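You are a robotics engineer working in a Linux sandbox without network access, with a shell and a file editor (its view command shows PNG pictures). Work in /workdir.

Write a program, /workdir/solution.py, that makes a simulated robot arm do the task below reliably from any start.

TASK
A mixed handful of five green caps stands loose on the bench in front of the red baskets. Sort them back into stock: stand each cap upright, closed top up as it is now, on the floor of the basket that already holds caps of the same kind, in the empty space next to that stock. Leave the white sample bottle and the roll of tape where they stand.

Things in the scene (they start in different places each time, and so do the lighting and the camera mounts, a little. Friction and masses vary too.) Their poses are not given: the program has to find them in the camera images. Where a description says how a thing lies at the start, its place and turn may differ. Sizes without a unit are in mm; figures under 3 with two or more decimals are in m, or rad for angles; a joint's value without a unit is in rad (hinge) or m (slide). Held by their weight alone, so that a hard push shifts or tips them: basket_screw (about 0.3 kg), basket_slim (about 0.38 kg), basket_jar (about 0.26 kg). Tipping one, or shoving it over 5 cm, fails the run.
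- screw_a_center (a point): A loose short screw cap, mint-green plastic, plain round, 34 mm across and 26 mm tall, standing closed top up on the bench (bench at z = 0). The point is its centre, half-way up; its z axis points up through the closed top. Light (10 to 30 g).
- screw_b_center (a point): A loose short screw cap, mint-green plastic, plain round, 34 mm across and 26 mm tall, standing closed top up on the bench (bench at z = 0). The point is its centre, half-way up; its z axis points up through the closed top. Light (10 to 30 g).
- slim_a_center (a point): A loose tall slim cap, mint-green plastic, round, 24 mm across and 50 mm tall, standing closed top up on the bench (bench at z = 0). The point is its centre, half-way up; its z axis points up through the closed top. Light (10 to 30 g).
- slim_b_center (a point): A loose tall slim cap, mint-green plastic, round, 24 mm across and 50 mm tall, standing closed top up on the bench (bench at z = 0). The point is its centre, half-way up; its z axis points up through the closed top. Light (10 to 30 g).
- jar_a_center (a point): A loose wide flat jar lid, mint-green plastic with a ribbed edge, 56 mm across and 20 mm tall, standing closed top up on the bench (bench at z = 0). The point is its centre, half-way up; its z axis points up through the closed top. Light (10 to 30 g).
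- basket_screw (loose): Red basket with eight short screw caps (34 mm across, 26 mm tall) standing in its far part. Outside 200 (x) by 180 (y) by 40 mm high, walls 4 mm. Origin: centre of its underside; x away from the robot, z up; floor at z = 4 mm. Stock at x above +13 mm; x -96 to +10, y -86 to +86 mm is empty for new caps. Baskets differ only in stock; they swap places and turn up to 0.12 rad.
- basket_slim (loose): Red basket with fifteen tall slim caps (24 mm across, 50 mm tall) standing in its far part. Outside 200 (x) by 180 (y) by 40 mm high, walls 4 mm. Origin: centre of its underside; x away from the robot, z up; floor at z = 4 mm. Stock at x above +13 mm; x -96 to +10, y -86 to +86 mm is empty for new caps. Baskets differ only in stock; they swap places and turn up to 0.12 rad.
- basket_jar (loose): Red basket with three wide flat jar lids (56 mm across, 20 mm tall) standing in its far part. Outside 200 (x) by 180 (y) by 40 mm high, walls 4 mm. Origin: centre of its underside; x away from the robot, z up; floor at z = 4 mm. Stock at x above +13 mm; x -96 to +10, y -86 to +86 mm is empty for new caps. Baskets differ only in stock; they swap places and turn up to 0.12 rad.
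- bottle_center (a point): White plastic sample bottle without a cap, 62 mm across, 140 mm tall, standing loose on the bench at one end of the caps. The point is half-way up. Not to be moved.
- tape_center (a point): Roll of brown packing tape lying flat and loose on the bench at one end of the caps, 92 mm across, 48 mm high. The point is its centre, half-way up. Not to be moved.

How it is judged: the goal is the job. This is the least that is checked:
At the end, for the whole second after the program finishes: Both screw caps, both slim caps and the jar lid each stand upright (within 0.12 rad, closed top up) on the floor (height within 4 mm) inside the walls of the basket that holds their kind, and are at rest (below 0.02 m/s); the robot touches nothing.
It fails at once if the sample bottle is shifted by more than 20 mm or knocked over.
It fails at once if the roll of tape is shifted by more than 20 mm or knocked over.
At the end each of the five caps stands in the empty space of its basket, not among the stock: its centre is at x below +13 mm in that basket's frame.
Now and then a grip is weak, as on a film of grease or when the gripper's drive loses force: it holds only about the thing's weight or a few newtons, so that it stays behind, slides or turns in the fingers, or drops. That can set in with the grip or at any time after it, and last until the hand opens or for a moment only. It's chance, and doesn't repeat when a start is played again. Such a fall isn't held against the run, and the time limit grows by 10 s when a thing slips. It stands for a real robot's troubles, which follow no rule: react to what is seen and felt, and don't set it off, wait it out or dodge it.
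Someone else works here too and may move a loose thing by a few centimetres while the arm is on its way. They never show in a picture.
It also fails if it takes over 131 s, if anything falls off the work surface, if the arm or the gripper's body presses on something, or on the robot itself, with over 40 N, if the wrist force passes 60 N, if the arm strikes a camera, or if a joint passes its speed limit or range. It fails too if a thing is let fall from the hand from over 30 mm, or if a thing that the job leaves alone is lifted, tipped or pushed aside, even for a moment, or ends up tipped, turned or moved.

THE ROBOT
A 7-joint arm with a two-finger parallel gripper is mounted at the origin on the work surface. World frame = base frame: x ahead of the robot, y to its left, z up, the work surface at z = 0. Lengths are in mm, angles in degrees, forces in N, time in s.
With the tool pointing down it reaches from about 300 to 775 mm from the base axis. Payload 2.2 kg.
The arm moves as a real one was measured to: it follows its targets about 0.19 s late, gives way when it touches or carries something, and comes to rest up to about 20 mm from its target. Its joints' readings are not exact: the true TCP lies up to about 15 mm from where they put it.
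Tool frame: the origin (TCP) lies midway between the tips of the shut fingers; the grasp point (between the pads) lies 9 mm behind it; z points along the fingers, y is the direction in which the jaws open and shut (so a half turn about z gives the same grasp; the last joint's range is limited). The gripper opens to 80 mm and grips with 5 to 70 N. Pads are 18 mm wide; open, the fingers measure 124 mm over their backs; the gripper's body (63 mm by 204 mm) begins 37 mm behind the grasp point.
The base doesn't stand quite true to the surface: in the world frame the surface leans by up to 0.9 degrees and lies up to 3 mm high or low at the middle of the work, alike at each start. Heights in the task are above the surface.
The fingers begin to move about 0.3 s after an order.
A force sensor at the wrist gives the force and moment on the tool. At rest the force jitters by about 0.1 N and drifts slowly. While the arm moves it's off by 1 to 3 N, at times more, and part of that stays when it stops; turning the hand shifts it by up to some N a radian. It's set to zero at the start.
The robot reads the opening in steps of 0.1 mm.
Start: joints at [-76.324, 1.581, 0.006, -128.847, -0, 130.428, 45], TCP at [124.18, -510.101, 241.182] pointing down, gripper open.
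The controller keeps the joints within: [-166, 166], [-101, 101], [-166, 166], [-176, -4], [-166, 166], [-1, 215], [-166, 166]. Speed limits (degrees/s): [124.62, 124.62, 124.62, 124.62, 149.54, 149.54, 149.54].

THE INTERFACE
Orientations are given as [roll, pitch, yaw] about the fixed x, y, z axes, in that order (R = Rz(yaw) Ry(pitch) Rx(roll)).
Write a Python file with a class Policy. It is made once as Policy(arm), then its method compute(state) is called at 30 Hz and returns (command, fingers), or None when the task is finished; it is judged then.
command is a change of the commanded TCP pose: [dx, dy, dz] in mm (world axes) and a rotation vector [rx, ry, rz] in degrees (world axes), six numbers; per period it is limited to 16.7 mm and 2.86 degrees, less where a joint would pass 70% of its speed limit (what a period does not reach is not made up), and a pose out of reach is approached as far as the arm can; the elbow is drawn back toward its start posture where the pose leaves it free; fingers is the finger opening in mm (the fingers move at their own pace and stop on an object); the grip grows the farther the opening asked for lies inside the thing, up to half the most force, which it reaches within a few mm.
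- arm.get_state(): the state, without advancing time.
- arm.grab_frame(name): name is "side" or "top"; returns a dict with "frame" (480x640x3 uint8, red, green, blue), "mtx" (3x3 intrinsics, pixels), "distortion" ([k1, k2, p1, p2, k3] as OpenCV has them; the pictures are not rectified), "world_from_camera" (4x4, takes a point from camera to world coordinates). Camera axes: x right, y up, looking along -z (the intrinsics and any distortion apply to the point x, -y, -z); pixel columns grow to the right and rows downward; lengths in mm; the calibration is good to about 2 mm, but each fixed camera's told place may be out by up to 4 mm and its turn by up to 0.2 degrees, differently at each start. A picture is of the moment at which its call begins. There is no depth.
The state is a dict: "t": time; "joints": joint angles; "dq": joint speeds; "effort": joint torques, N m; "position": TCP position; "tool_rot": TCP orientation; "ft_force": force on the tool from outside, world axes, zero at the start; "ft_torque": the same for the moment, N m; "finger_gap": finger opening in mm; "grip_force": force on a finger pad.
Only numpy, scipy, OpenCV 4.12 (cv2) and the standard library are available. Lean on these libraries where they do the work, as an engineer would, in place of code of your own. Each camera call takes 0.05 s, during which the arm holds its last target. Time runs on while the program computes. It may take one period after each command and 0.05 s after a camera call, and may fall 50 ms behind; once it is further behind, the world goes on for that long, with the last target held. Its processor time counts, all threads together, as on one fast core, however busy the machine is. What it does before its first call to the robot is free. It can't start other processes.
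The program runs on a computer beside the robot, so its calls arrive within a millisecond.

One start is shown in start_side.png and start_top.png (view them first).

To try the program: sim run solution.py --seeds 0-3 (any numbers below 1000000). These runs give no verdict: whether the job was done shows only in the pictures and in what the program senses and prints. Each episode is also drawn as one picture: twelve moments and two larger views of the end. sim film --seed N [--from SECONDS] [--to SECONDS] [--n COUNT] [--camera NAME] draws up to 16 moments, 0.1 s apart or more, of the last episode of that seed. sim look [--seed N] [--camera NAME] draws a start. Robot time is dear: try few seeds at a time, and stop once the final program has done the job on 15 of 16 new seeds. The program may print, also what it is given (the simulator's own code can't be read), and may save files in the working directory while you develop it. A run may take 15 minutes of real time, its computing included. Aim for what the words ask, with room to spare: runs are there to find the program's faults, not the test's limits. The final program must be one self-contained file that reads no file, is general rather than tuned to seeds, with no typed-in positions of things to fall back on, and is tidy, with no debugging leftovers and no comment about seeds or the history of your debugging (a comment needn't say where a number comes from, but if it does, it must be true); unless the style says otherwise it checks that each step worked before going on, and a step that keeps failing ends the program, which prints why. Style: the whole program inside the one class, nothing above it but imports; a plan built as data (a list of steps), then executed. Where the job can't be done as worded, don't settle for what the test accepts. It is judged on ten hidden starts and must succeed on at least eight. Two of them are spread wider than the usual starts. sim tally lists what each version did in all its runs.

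View /workdir/start_side.png

View /workdir/start_top.png

```bash
cd /workdir; ls -la; sim --help; sim run --help; nproc; python3 -V
```

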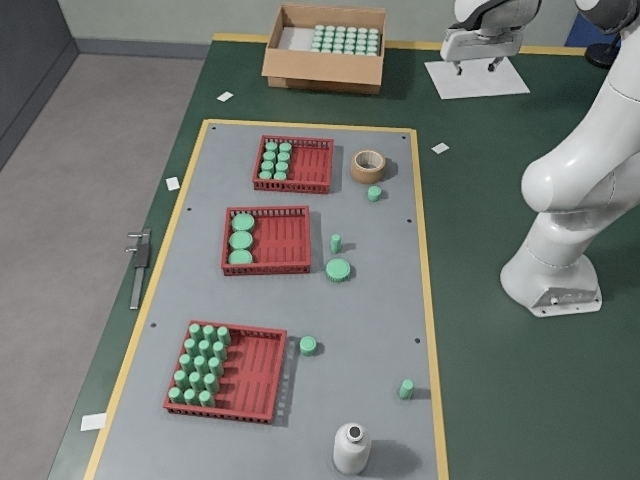

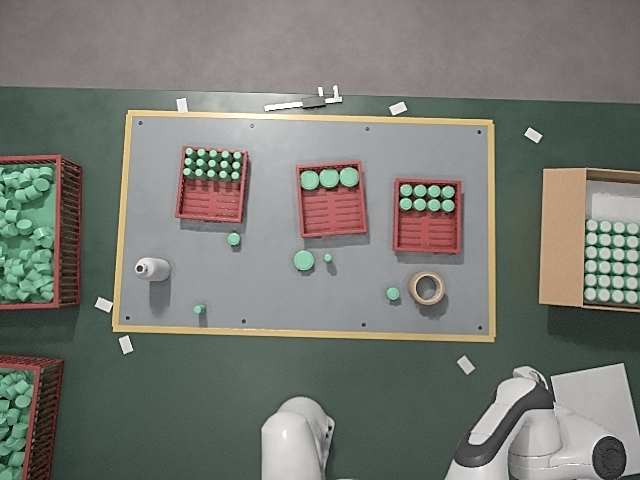

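```text
total 828
drwxr-xr-x  3 agent agent   4096 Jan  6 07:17 .
drwxr-xr-x 23 root  root    4096 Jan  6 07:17 ..
drwxr-xr-x  2 agent agent   4096 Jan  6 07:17 pics
-rw-r--r--  1 agent agent 391290 Jan  1  1970 start_side.png
-rw-r--r--  1 agent agent 441080 Jan  1  1970 start_top.png
usage: sim [-h] {run,look,film,tally} ...

positional arguments:
  {run,look,film,tally}

options:
  -h, --help            show this help message and exit
usage: sim run [-h] [--seeds SEEDS] [--film] program

positional arguments:
  program

options:
  -h, --help     show this help message and exit
  --seeds SEEDS
  --film
4
Python 3.13.15
```

```bash
cd /workdir; mkdir -p d; cat > grab.py <<'E'
import numpy as np, pickle, os
class Policy:
    def __init__(s, arm):
        s.arm=arm
    def compute(s, st):
        f={n:s.arm.grab_frame(n) for n in('side','top')}
        k=len([x for x in os.listdir('/workdir/d') if x.startswith('s')])
        pickle.dump((f,st),open(f'/workdir/d/s{k}.pk','wb'))
        if k==0:
            print(st)
            for n in f: print({a:b for a,b in f[n].items() if a!='frame'})
        return None
E
sim run grab.py --seeds 0-7; ls d pics; sim look --help; sim film --help
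```

```text
seed 0: ran (1.4 s)
  peaks (forces smoothed over 0.04 s; joint_speed as a share of its limit): {'wrist_N': 0.06, 'joint_speed': 0.0}
seed 1: ran (1.4 s)
  peaks (forces smoothed over 0.04 s; joint_speed as a share of its limit): {'wrist_N': 0.06, 'joint_speed': 0.0}
seed 2: ran (1.4 s)
  peaks (forces smoothed over 0.04 s; joint_speed as a share of its limit): {'wrist_N': 0.06, 'joint_speed': 0.0}
seed 3: ran (1.4 s)
  peaks (forces smoothed over 0.04 s; joint_speed as a share of its limit): {'wrist_N': 0.06, 'joint_speed': 0.0}
  printed:
    {'t': 0.0, 'joints': array([-7.63231161e+01,  1.89974818e+00,  5.54490756e-03, -1.28794838e+02,
            1.49663479e-03,  1.30416417e+02,  4.50007237e+01]), 'dq': array([ 0.00600245,  0.02456674, -0.01272456, -0.0656277 , -0.01212604,
           -0.04004347, -0.00526571]), 'effort': array([ 1.59867186e-01, -3.00927437e+01,  1.85476929e-01,  2.12093764e+01,
            4.76597785e-01,  2.40521191e+00, -2.88445177e-02]), 'position': array([ 124.14041115, -509.91071438,  238.63961094]), 'tool_rot': array([-179.99868526,    0.27816914,  -76.31933367]), 'ft_force': array([0., 0., 0.]), 'ft_torque': array([-0.00144717, -0.00201183, -0.00307644]), 'grip_force': 0.0, 'finger_gap': 80.496}
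    {'mtx': array([[501.36143846,   0.        , 322.40754808],
           [  0.        , 501.36143846, 236.73093415],
           [  0.        ,   0.        ,   1.        ]]), 'distortion': array([0.02153119, 0.        , 0.        , 0.        , 0.        ]), 'world_from_camera': array([[-9.98490637e-01,  4.83554837e-02, -2.60421923e-02,
             4.51625594e+02],
           [-5.36279522e-02, -7.56059924e-01,  6.52301643e-01,
             6.94039242e+02],
           [ 1.18529035e-02,  6.52713673e-01,  7.57511960e-01,
             9.55651103e+02],
           [ 0.00000000e+00,  0.00000000e+00,  0.00000000e+00,
             1.00000000e+00]])}
    {'mtx': array([[426.56353418,   0.        , 321.15511386],
           [  0.        , 426.56353418, 246.32791893],
           [  0.        ,   0.        ,   1.        ]]), 'distortion': array([-0.00628632,  0.        ,  0.        ,  0.        ,  0.        ]), 'world_from_camera': array([[ 2.32554198e-02,  9.97885453e-01, -6.06943757e-02,
             4.04628412e+02],
           [-9.99675759e-01,  2.25814588e-02, -1.17666621e-02,
            -3.57814294e+01],
           [-1.03712134e-02,  6.09483347e-02,  9.98087040e-01,
             1.23485911e+03],
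           [ 0.00000000e+00,  0.00000000e+00,  0.00000000e+00,
             1.00000000e+00]])}
seed 4: ran (1.4 s)
  peaks (forces smoothed over 0.04 s; joint_speed as a share of its limit): {'wrist_N': 0.06, 'joint_speed': 0.0}
seed 5: ran (1.4 s)
  peaks (forces smoothed over 0.04 s; joint_speed as a share of its limit): {'wrist_N': 0.06, 'joint_speed': 0.0}
seed 6: ran (1.4 s)
  peaks (forces smoothed over 0.04 s; joint_speed as a share of its limit): {'wrist_N': 0.06, 'joint_speed': 0.0}
seed 7: ran (1.4 s)
  peaks (forces smoothed over 0.04 s; joint_speed as a share of its limit): {'wrist_N': 0.06, 'joint_speed': 0.0}
8 run
d:
s0.pk
s1.pk
s2.pk
s3.pk
s4.pk
s5.pk
s6.pk
s7.pk

pics:
usage: sim look [-h] [--seed SEED] [--camera CAMERA]

options:
  -h, --help       show this help message and exit
  --seed SEED
  --camera CAMERA
usage: sim film [-h] [--seed SEED] [--from START] [--to STOP] [--n N]
                [--camera CAMERA]

options:
  -h, --help       show this help message and exit
  --seed SEED
  --from START
  --to STOP
  --n N
  --camera CAMERA
```

```bash
cd /workdir; cat > mont.py <<'E'
import pickle,cv2,numpy as np
F=[pickle.load(open(f'd/s{k}.pk','rb'))[0] for k in range(8)]
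for n in('top','side'):
    ims=[f[n]['frame'][:,:,::-1] for f in F]
    if n=='top': ims=[cv2.resize(i[70:390,80:560],None,fx=1.5,fy=1.5,interpolation=cv2.INTER_CUBIC) for i in ims]
    else: ims=[cv2.resize(i[80:,60:540],None,fx=1.3,fy=1.3,interpolation=cv2.INTER_CUBIC) for i in ims]
    cv2.imwrite(f'm_{n}.png',np.vstack([np.hstack(ims[i:i+2]) for i in (0,2,4,6)]))
for f in F: print([ (f[n]['world_from_camera'][:3,3].round(), f[n]['mtx'][0].round(1),f[n]['distortion'][0]) for n in f])
cv2.imwrite('z.png',np.vstack([cv2.resize(F[0]['top']['frame'][130:340,120:480,::-1],None,fx=4,fy=4,interpolation=cv2.INTER_NEAREST),cv2.resize(F[0]['side']['frame'][200:410,120:480,::-1],None,fx=4,fy=4,interpolation=cv2.INTER_NEAREST)]))
E
python3 mont.py
```

View /workdir/m_top.png

View /workdir/m_side.png

View /workdir/z.png

```text
[(array([452., 694., 956.]), array([501.4,   0. , 322.4]), np.float64(0.021531192836681333)), (array([ 405.,  -36., 1235.]), array([426.6,   0. , 321.2]), np.float64(-0.006286323090130888))]
[(array([467., 689., 991.]), array([501.4,   0. , 322.4]), np.float64(0.021531192836681333)), (array([ 391.,  -19., 1234.]), array([426.6,   0. , 321.2]), np.float64(-0.006286323090130888))]
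[(array([472., 672., 956.]), array([501.4,   0. , 322.4]), np.float64(0.021531192836681333)), (array([ 397.,  -47., 1208.]), array([426.6,   0. , 321.2]), np.float64(-0.006286323090130888))]
[(array([472., 687., 970.]), array([501.4,   0. , 322.4]), np.float64(0.021531192836681333)), (array([ 382.,  -37., 1231.]), array([426.6,   0. , 321.2]), np.float64(-0.006286323090130888))]
[(array([456., 684., 974.]), array([501.4,   0. , 322.4]), np.float64(0.021531192836681333)), (array([ 391.,  -24., 1222.]), array([426.6,   0. , 321.2]), np.float64(-0.006286323090130888))]
[(array([487., 660., 984.]), array([501.4,   0. , 322.4]), np.float64(0.021531192836681333)), (array([ 382.,  -50., 1235.]), array([426.6,   0. , 321.2]), np.float64(-0.006286323090130888))]
[(array([473., 671., 967.]), array([501.4,   0. , 322.4]), np.float64(0.021531192836681333)), (array([ 419.,  -51., 1223.]), array([426.6,   0. , 321.2]), np.float64(-0.006286323090130888))]
[(array([454., 667., 975.]), array([501.4,   0. , 322.4]), np.float64(0.021531192836681333)), (array([ 379.,  -45., 1214.]), array([426.6,   0. , 321.2]), np.float64(-0.006286323090130888))]
```

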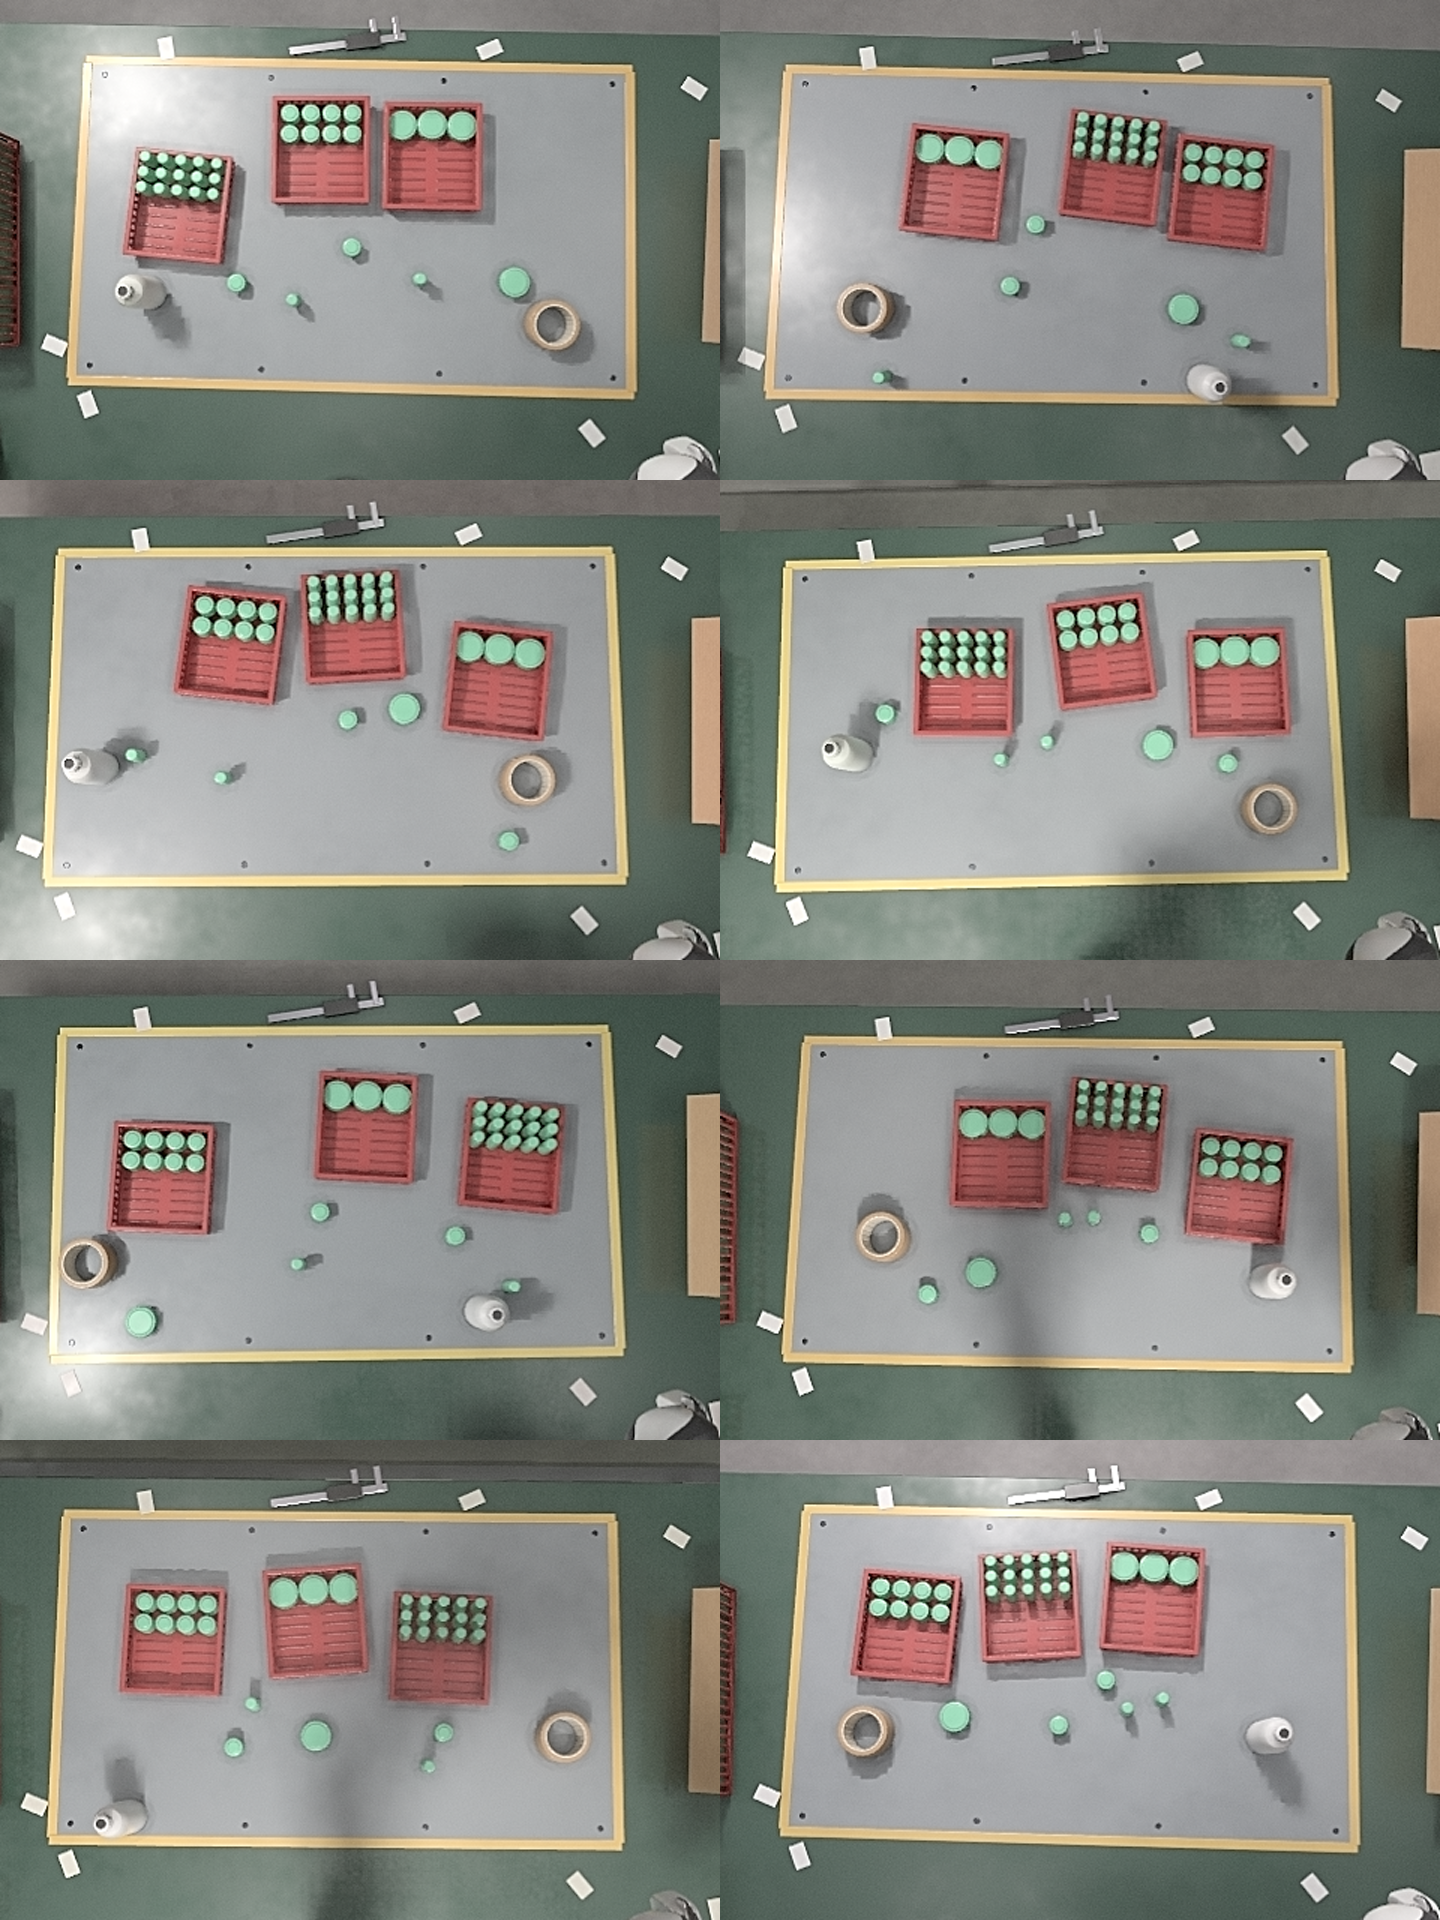

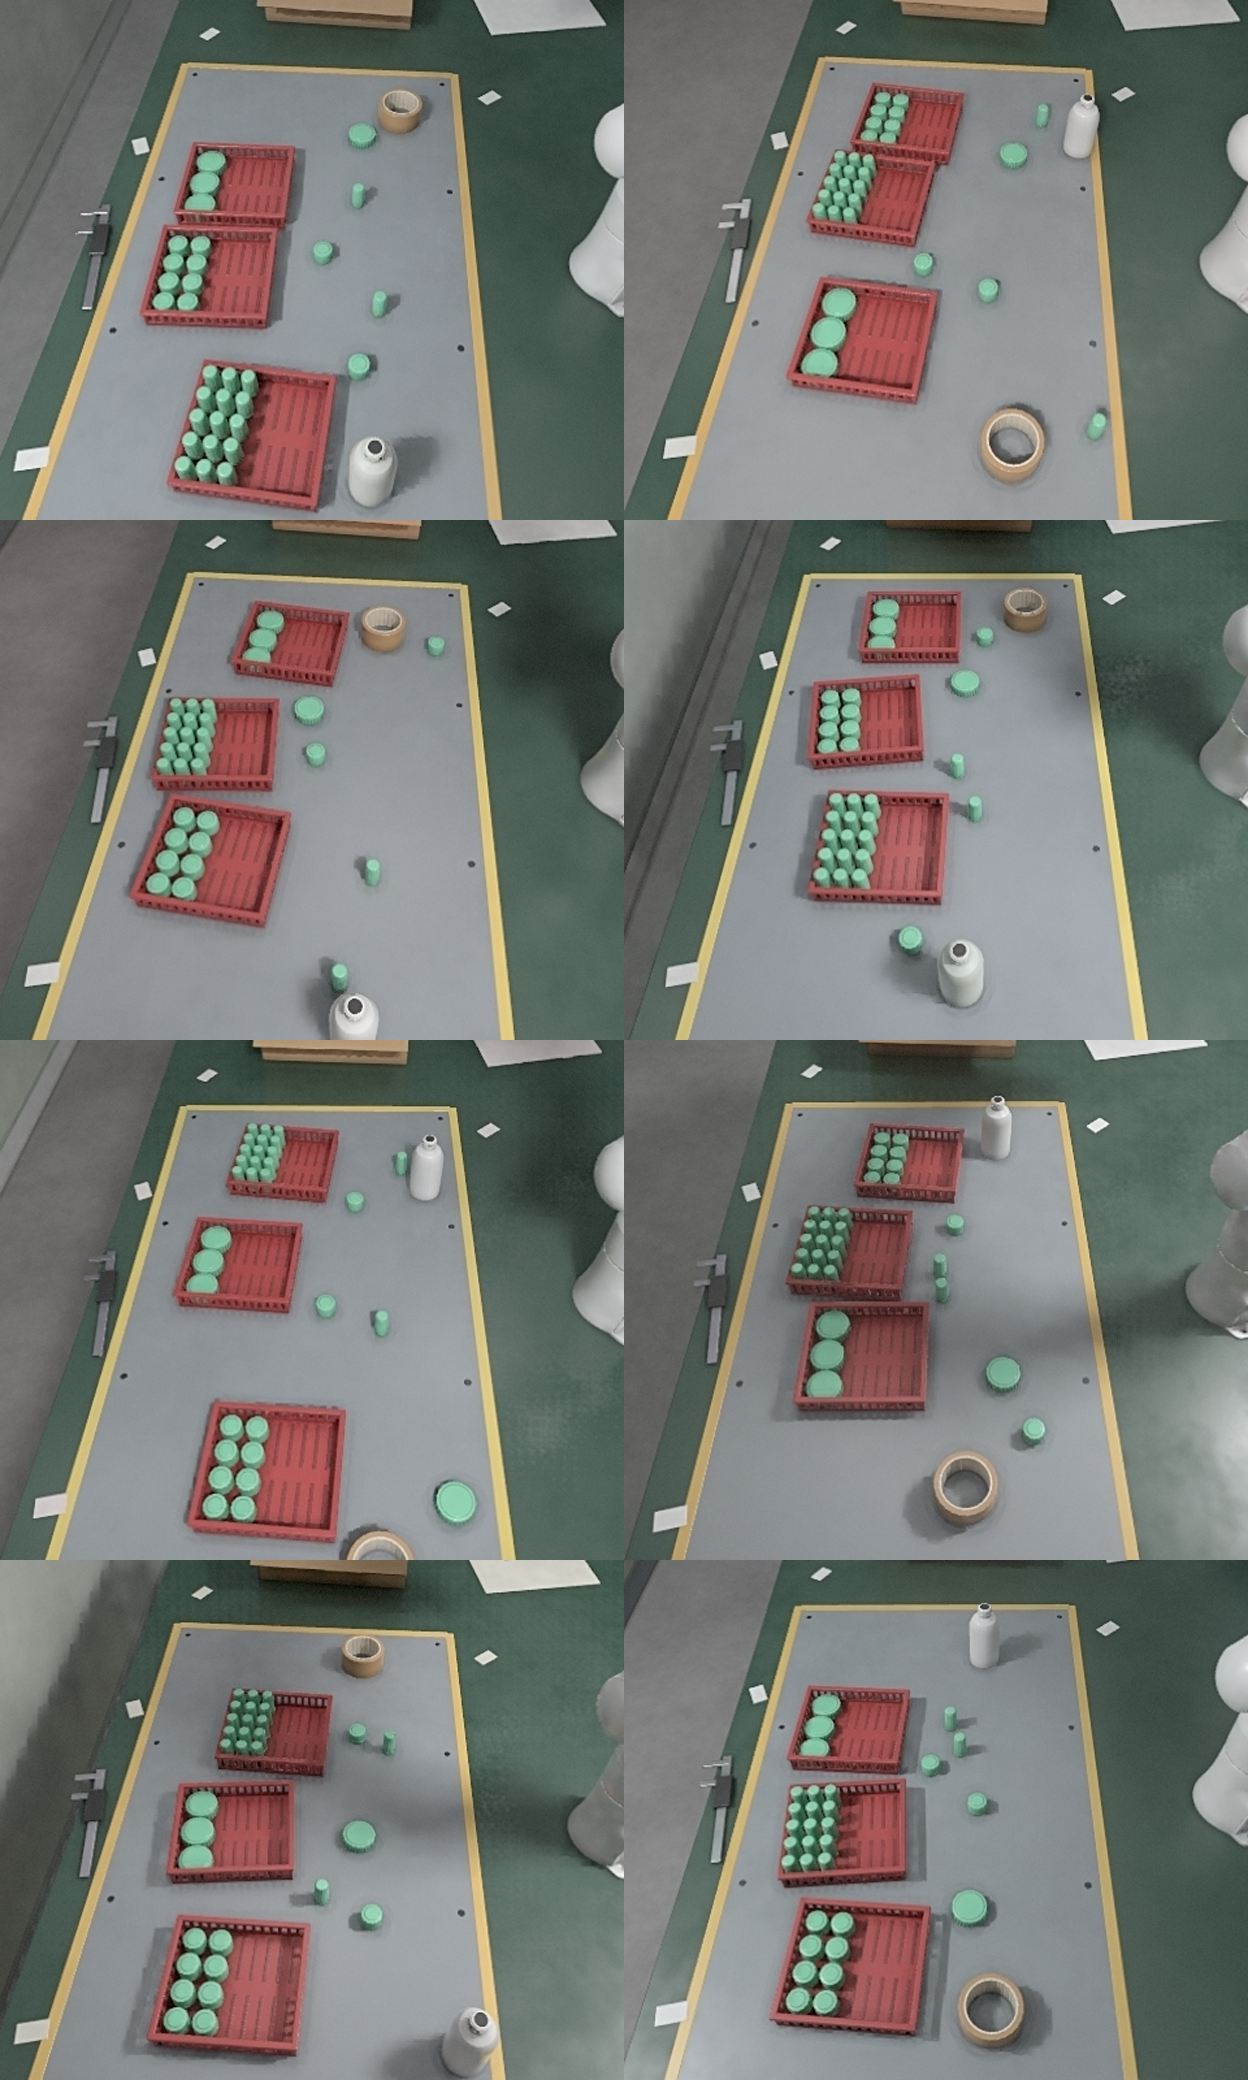

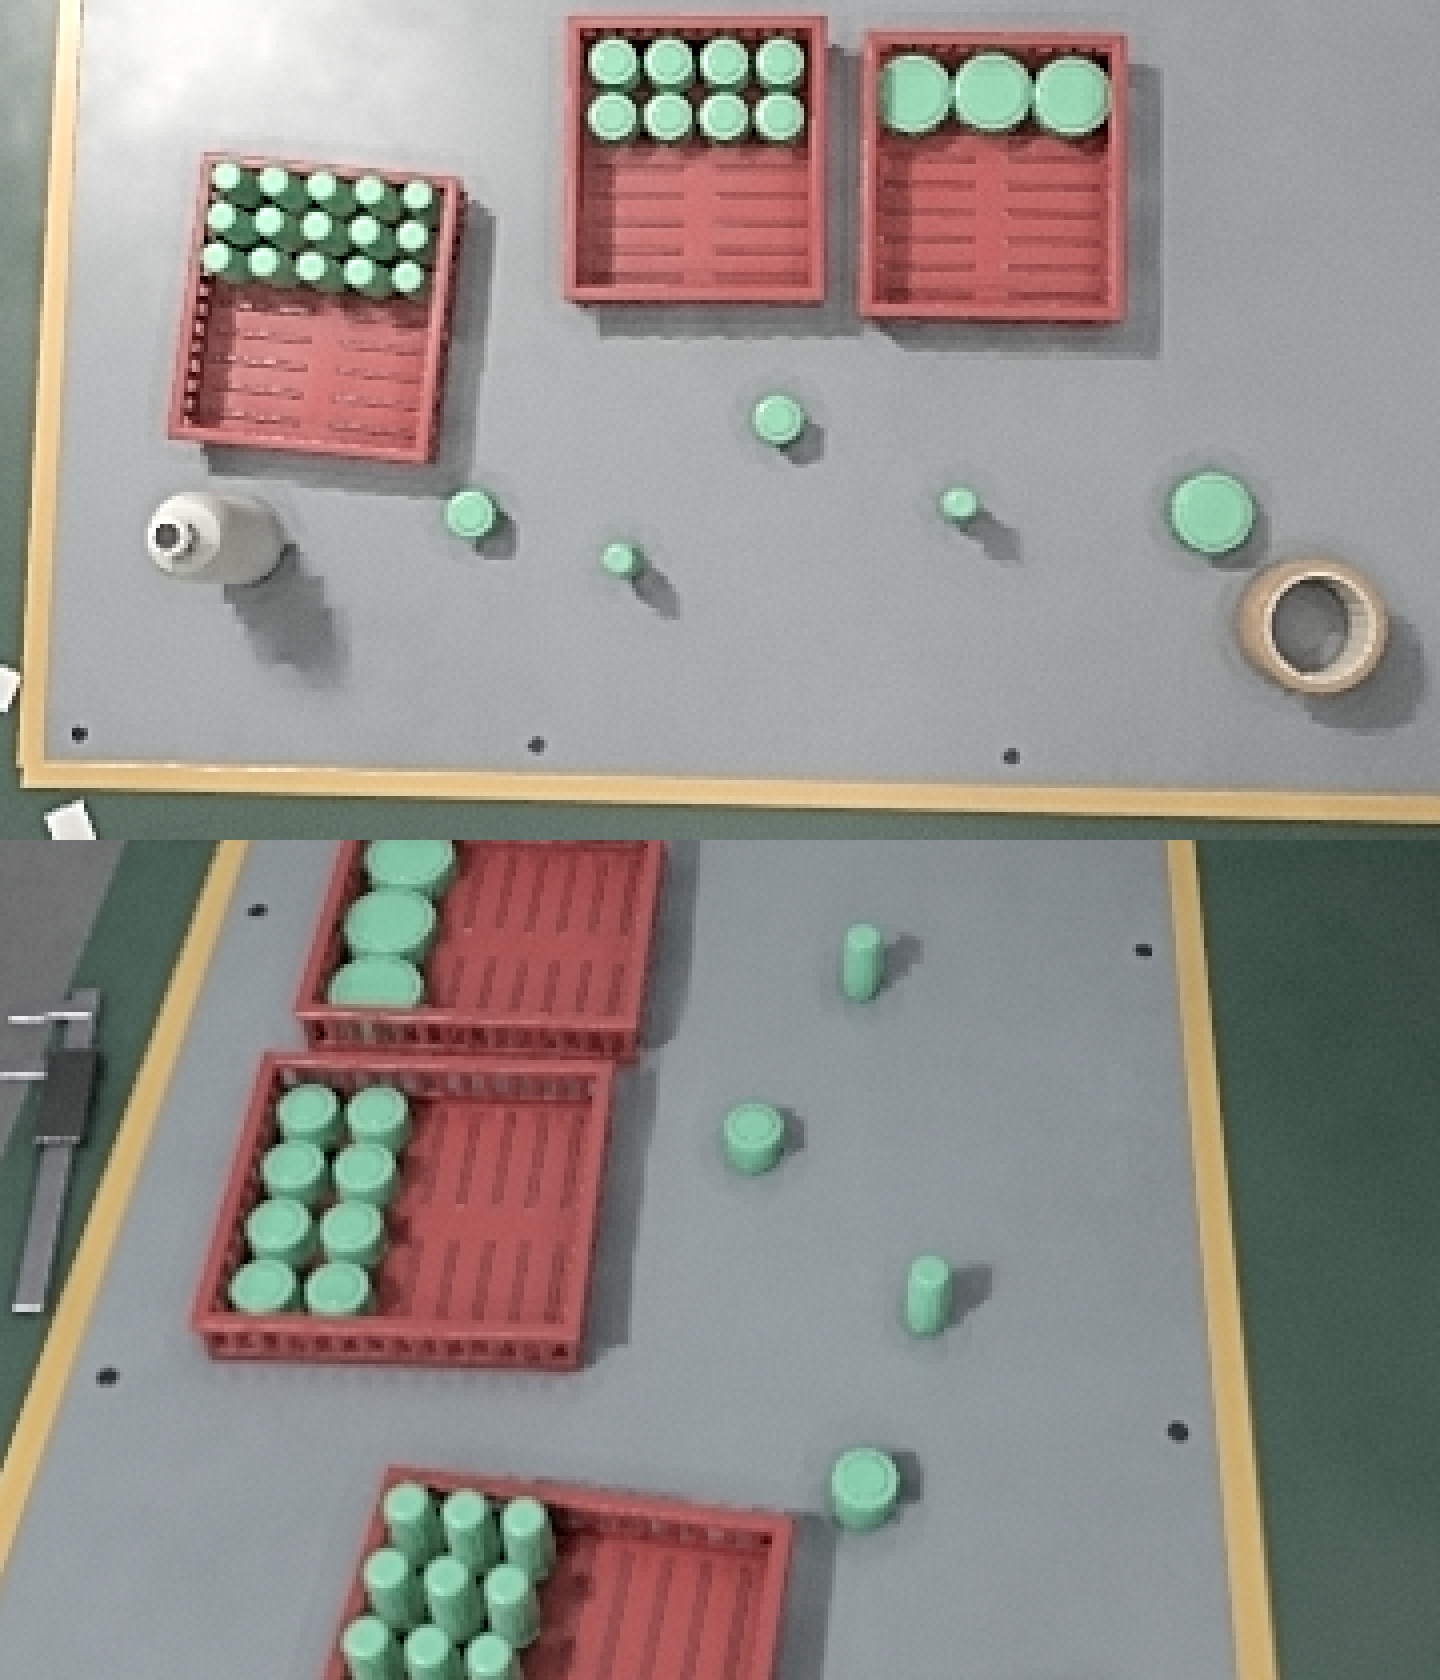

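```bash
cd /workdir; python3 -c "
import pickle,numpy as np
np.set_printoptions(precision=3,suppress=True)
for k in range(8):
    st=pickle.load(open(f'd/s{k}.pk','rb'))[1]; print(st['joints'],st['position'])
"
cat > probe.py <<'E'
import numpy as np, pickle
from scipy.spatial.transform import Rotation as R
class Policy:
    def __init__(s, arm):
        s.arm=arm; s.g=s.run(); s.log=[]; s.shots=[]; s.f=80
    def compute(s, st):
        s.st=st
        c=next(s.g,None)
        if c is None:
            pickle.dump((s.log,s.shots),open(f'/workdir/d/p{int(s.shots[0][0]["top"]["world_from_camera"][0,3])}.pk','wb')); return None
        s.log.append((st,s.p.copy(),s.r.as_matrix(),s.f))
        return c,s.f
    def mv(s,p,r,v=300):
        d=np.array(p,float)-s.p; w=(r*s.r.inv()).as_rotvec(degrees=True)
        n=int(30*max(np.linalg.norm(d)/v*1.5,np.linalg.norm(w)/55*1.5,.3))
        u=np.linspace(0,1,n+1); u=np.diff(u*u*(3-2*u))
        for k in u:
            s.p=s.p+d*k; s.r=R.from_rotvec(w*k,degrees=True)*s.r
            yield np.r_[d*k,w*k]
    def shot(s): s.shots.append(({n:s.arm.grab_frame(n) for n in('side','top')},s.st))
    def run(s):
        s.p=s.st['position'].copy(); s.r=R.from_euler('xyz',s.st['tool_rot'],degrees=True)
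        s.shot()
        for p,e,f in [((450,-250,200),(180,0,0),80),((450,-200,90),(180,0,0),80),((450,-200,90),(180,0,90),80),((450,-200,90),(180,0,90),0),((450,0,90),(180,0,90),80),((450,170,90),(180,0,90),80),((600,170,90),(180,0,45),80),((600,0,90),(180,0,0),0),((450,0,120),(180,-40,0),0),((450,0,120),(180,-40,90),0),((450,0,120),(180,0,90),0)]:
            s.f=f
            yield from s.mv(p,R.from_euler('xyz',e,degrees=True))
            for i in range(30): yield np.zeros(6)
            s.shot()
        for d in [(2,0,0),(2,0,0),(2,0,0),(-2,0,0),(-2,0,0),(-2,0,0),(0,3,0),(0,3,0),(0,-3,0),(0,-3,0),(0,0,-3),(0,0,-3)]:
            yield from s.mv(s.p+d,s.r)
            for i in range(12): yield np.zeros(6)
E
sim run probe.py --seeds 3; ls d pics
```

```text
[ -76.323    1.9      0.006 -128.795    0.001  130.416   45.001] [ 124.14  -509.911  238.64 ]
[ -76.322    1.9      0.007 -128.795   -0.001  130.418   45.   ] [ 124.156 -509.913  238.641]
[ -76.325    1.899    0.007 -128.795   -0.     130.414   45.002] [ 124.139 -509.905  238.645]
[ -76.324    1.9      0.006 -128.796    0.     130.417   45.   ] [ 124.137 -509.907  238.633]
[ -76.323    1.899    0.006 -128.796    0.     130.415   44.998] [ 124.14  -509.895  238.634]
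[ -76.323    1.9      0.006 -128.794    0.     130.416   44.998] [ 124.145 -509.915  238.644]
[ -76.325    1.899    0.006 -128.795   -0.002  130.418   45.   ] [ 124.126 -509.918  238.648]
[ -76.324    1.9      0.006 -128.797    0.     130.415   45.   ] [ 124.125 -509.895  238.62 ]
seed 3: ran (36.07 s)
  peaks (forces smoothed over 0.04 s; joint_speed as a share of its limit): {'wrist_N': 1.97, 'joint_speed': 0.76}; upsets: ['screw_a was moved 25 mm at 3.6 s']
seed 3 drawn, picture: /workdir/pics/film_9_3.png
1 run
d:
p404.pk
s0.pk
s1.pk
s2.pk
s3.pk
s4.pk
s5.pk
s6.pk
s7.pk

pics:
film_9_3.png
```

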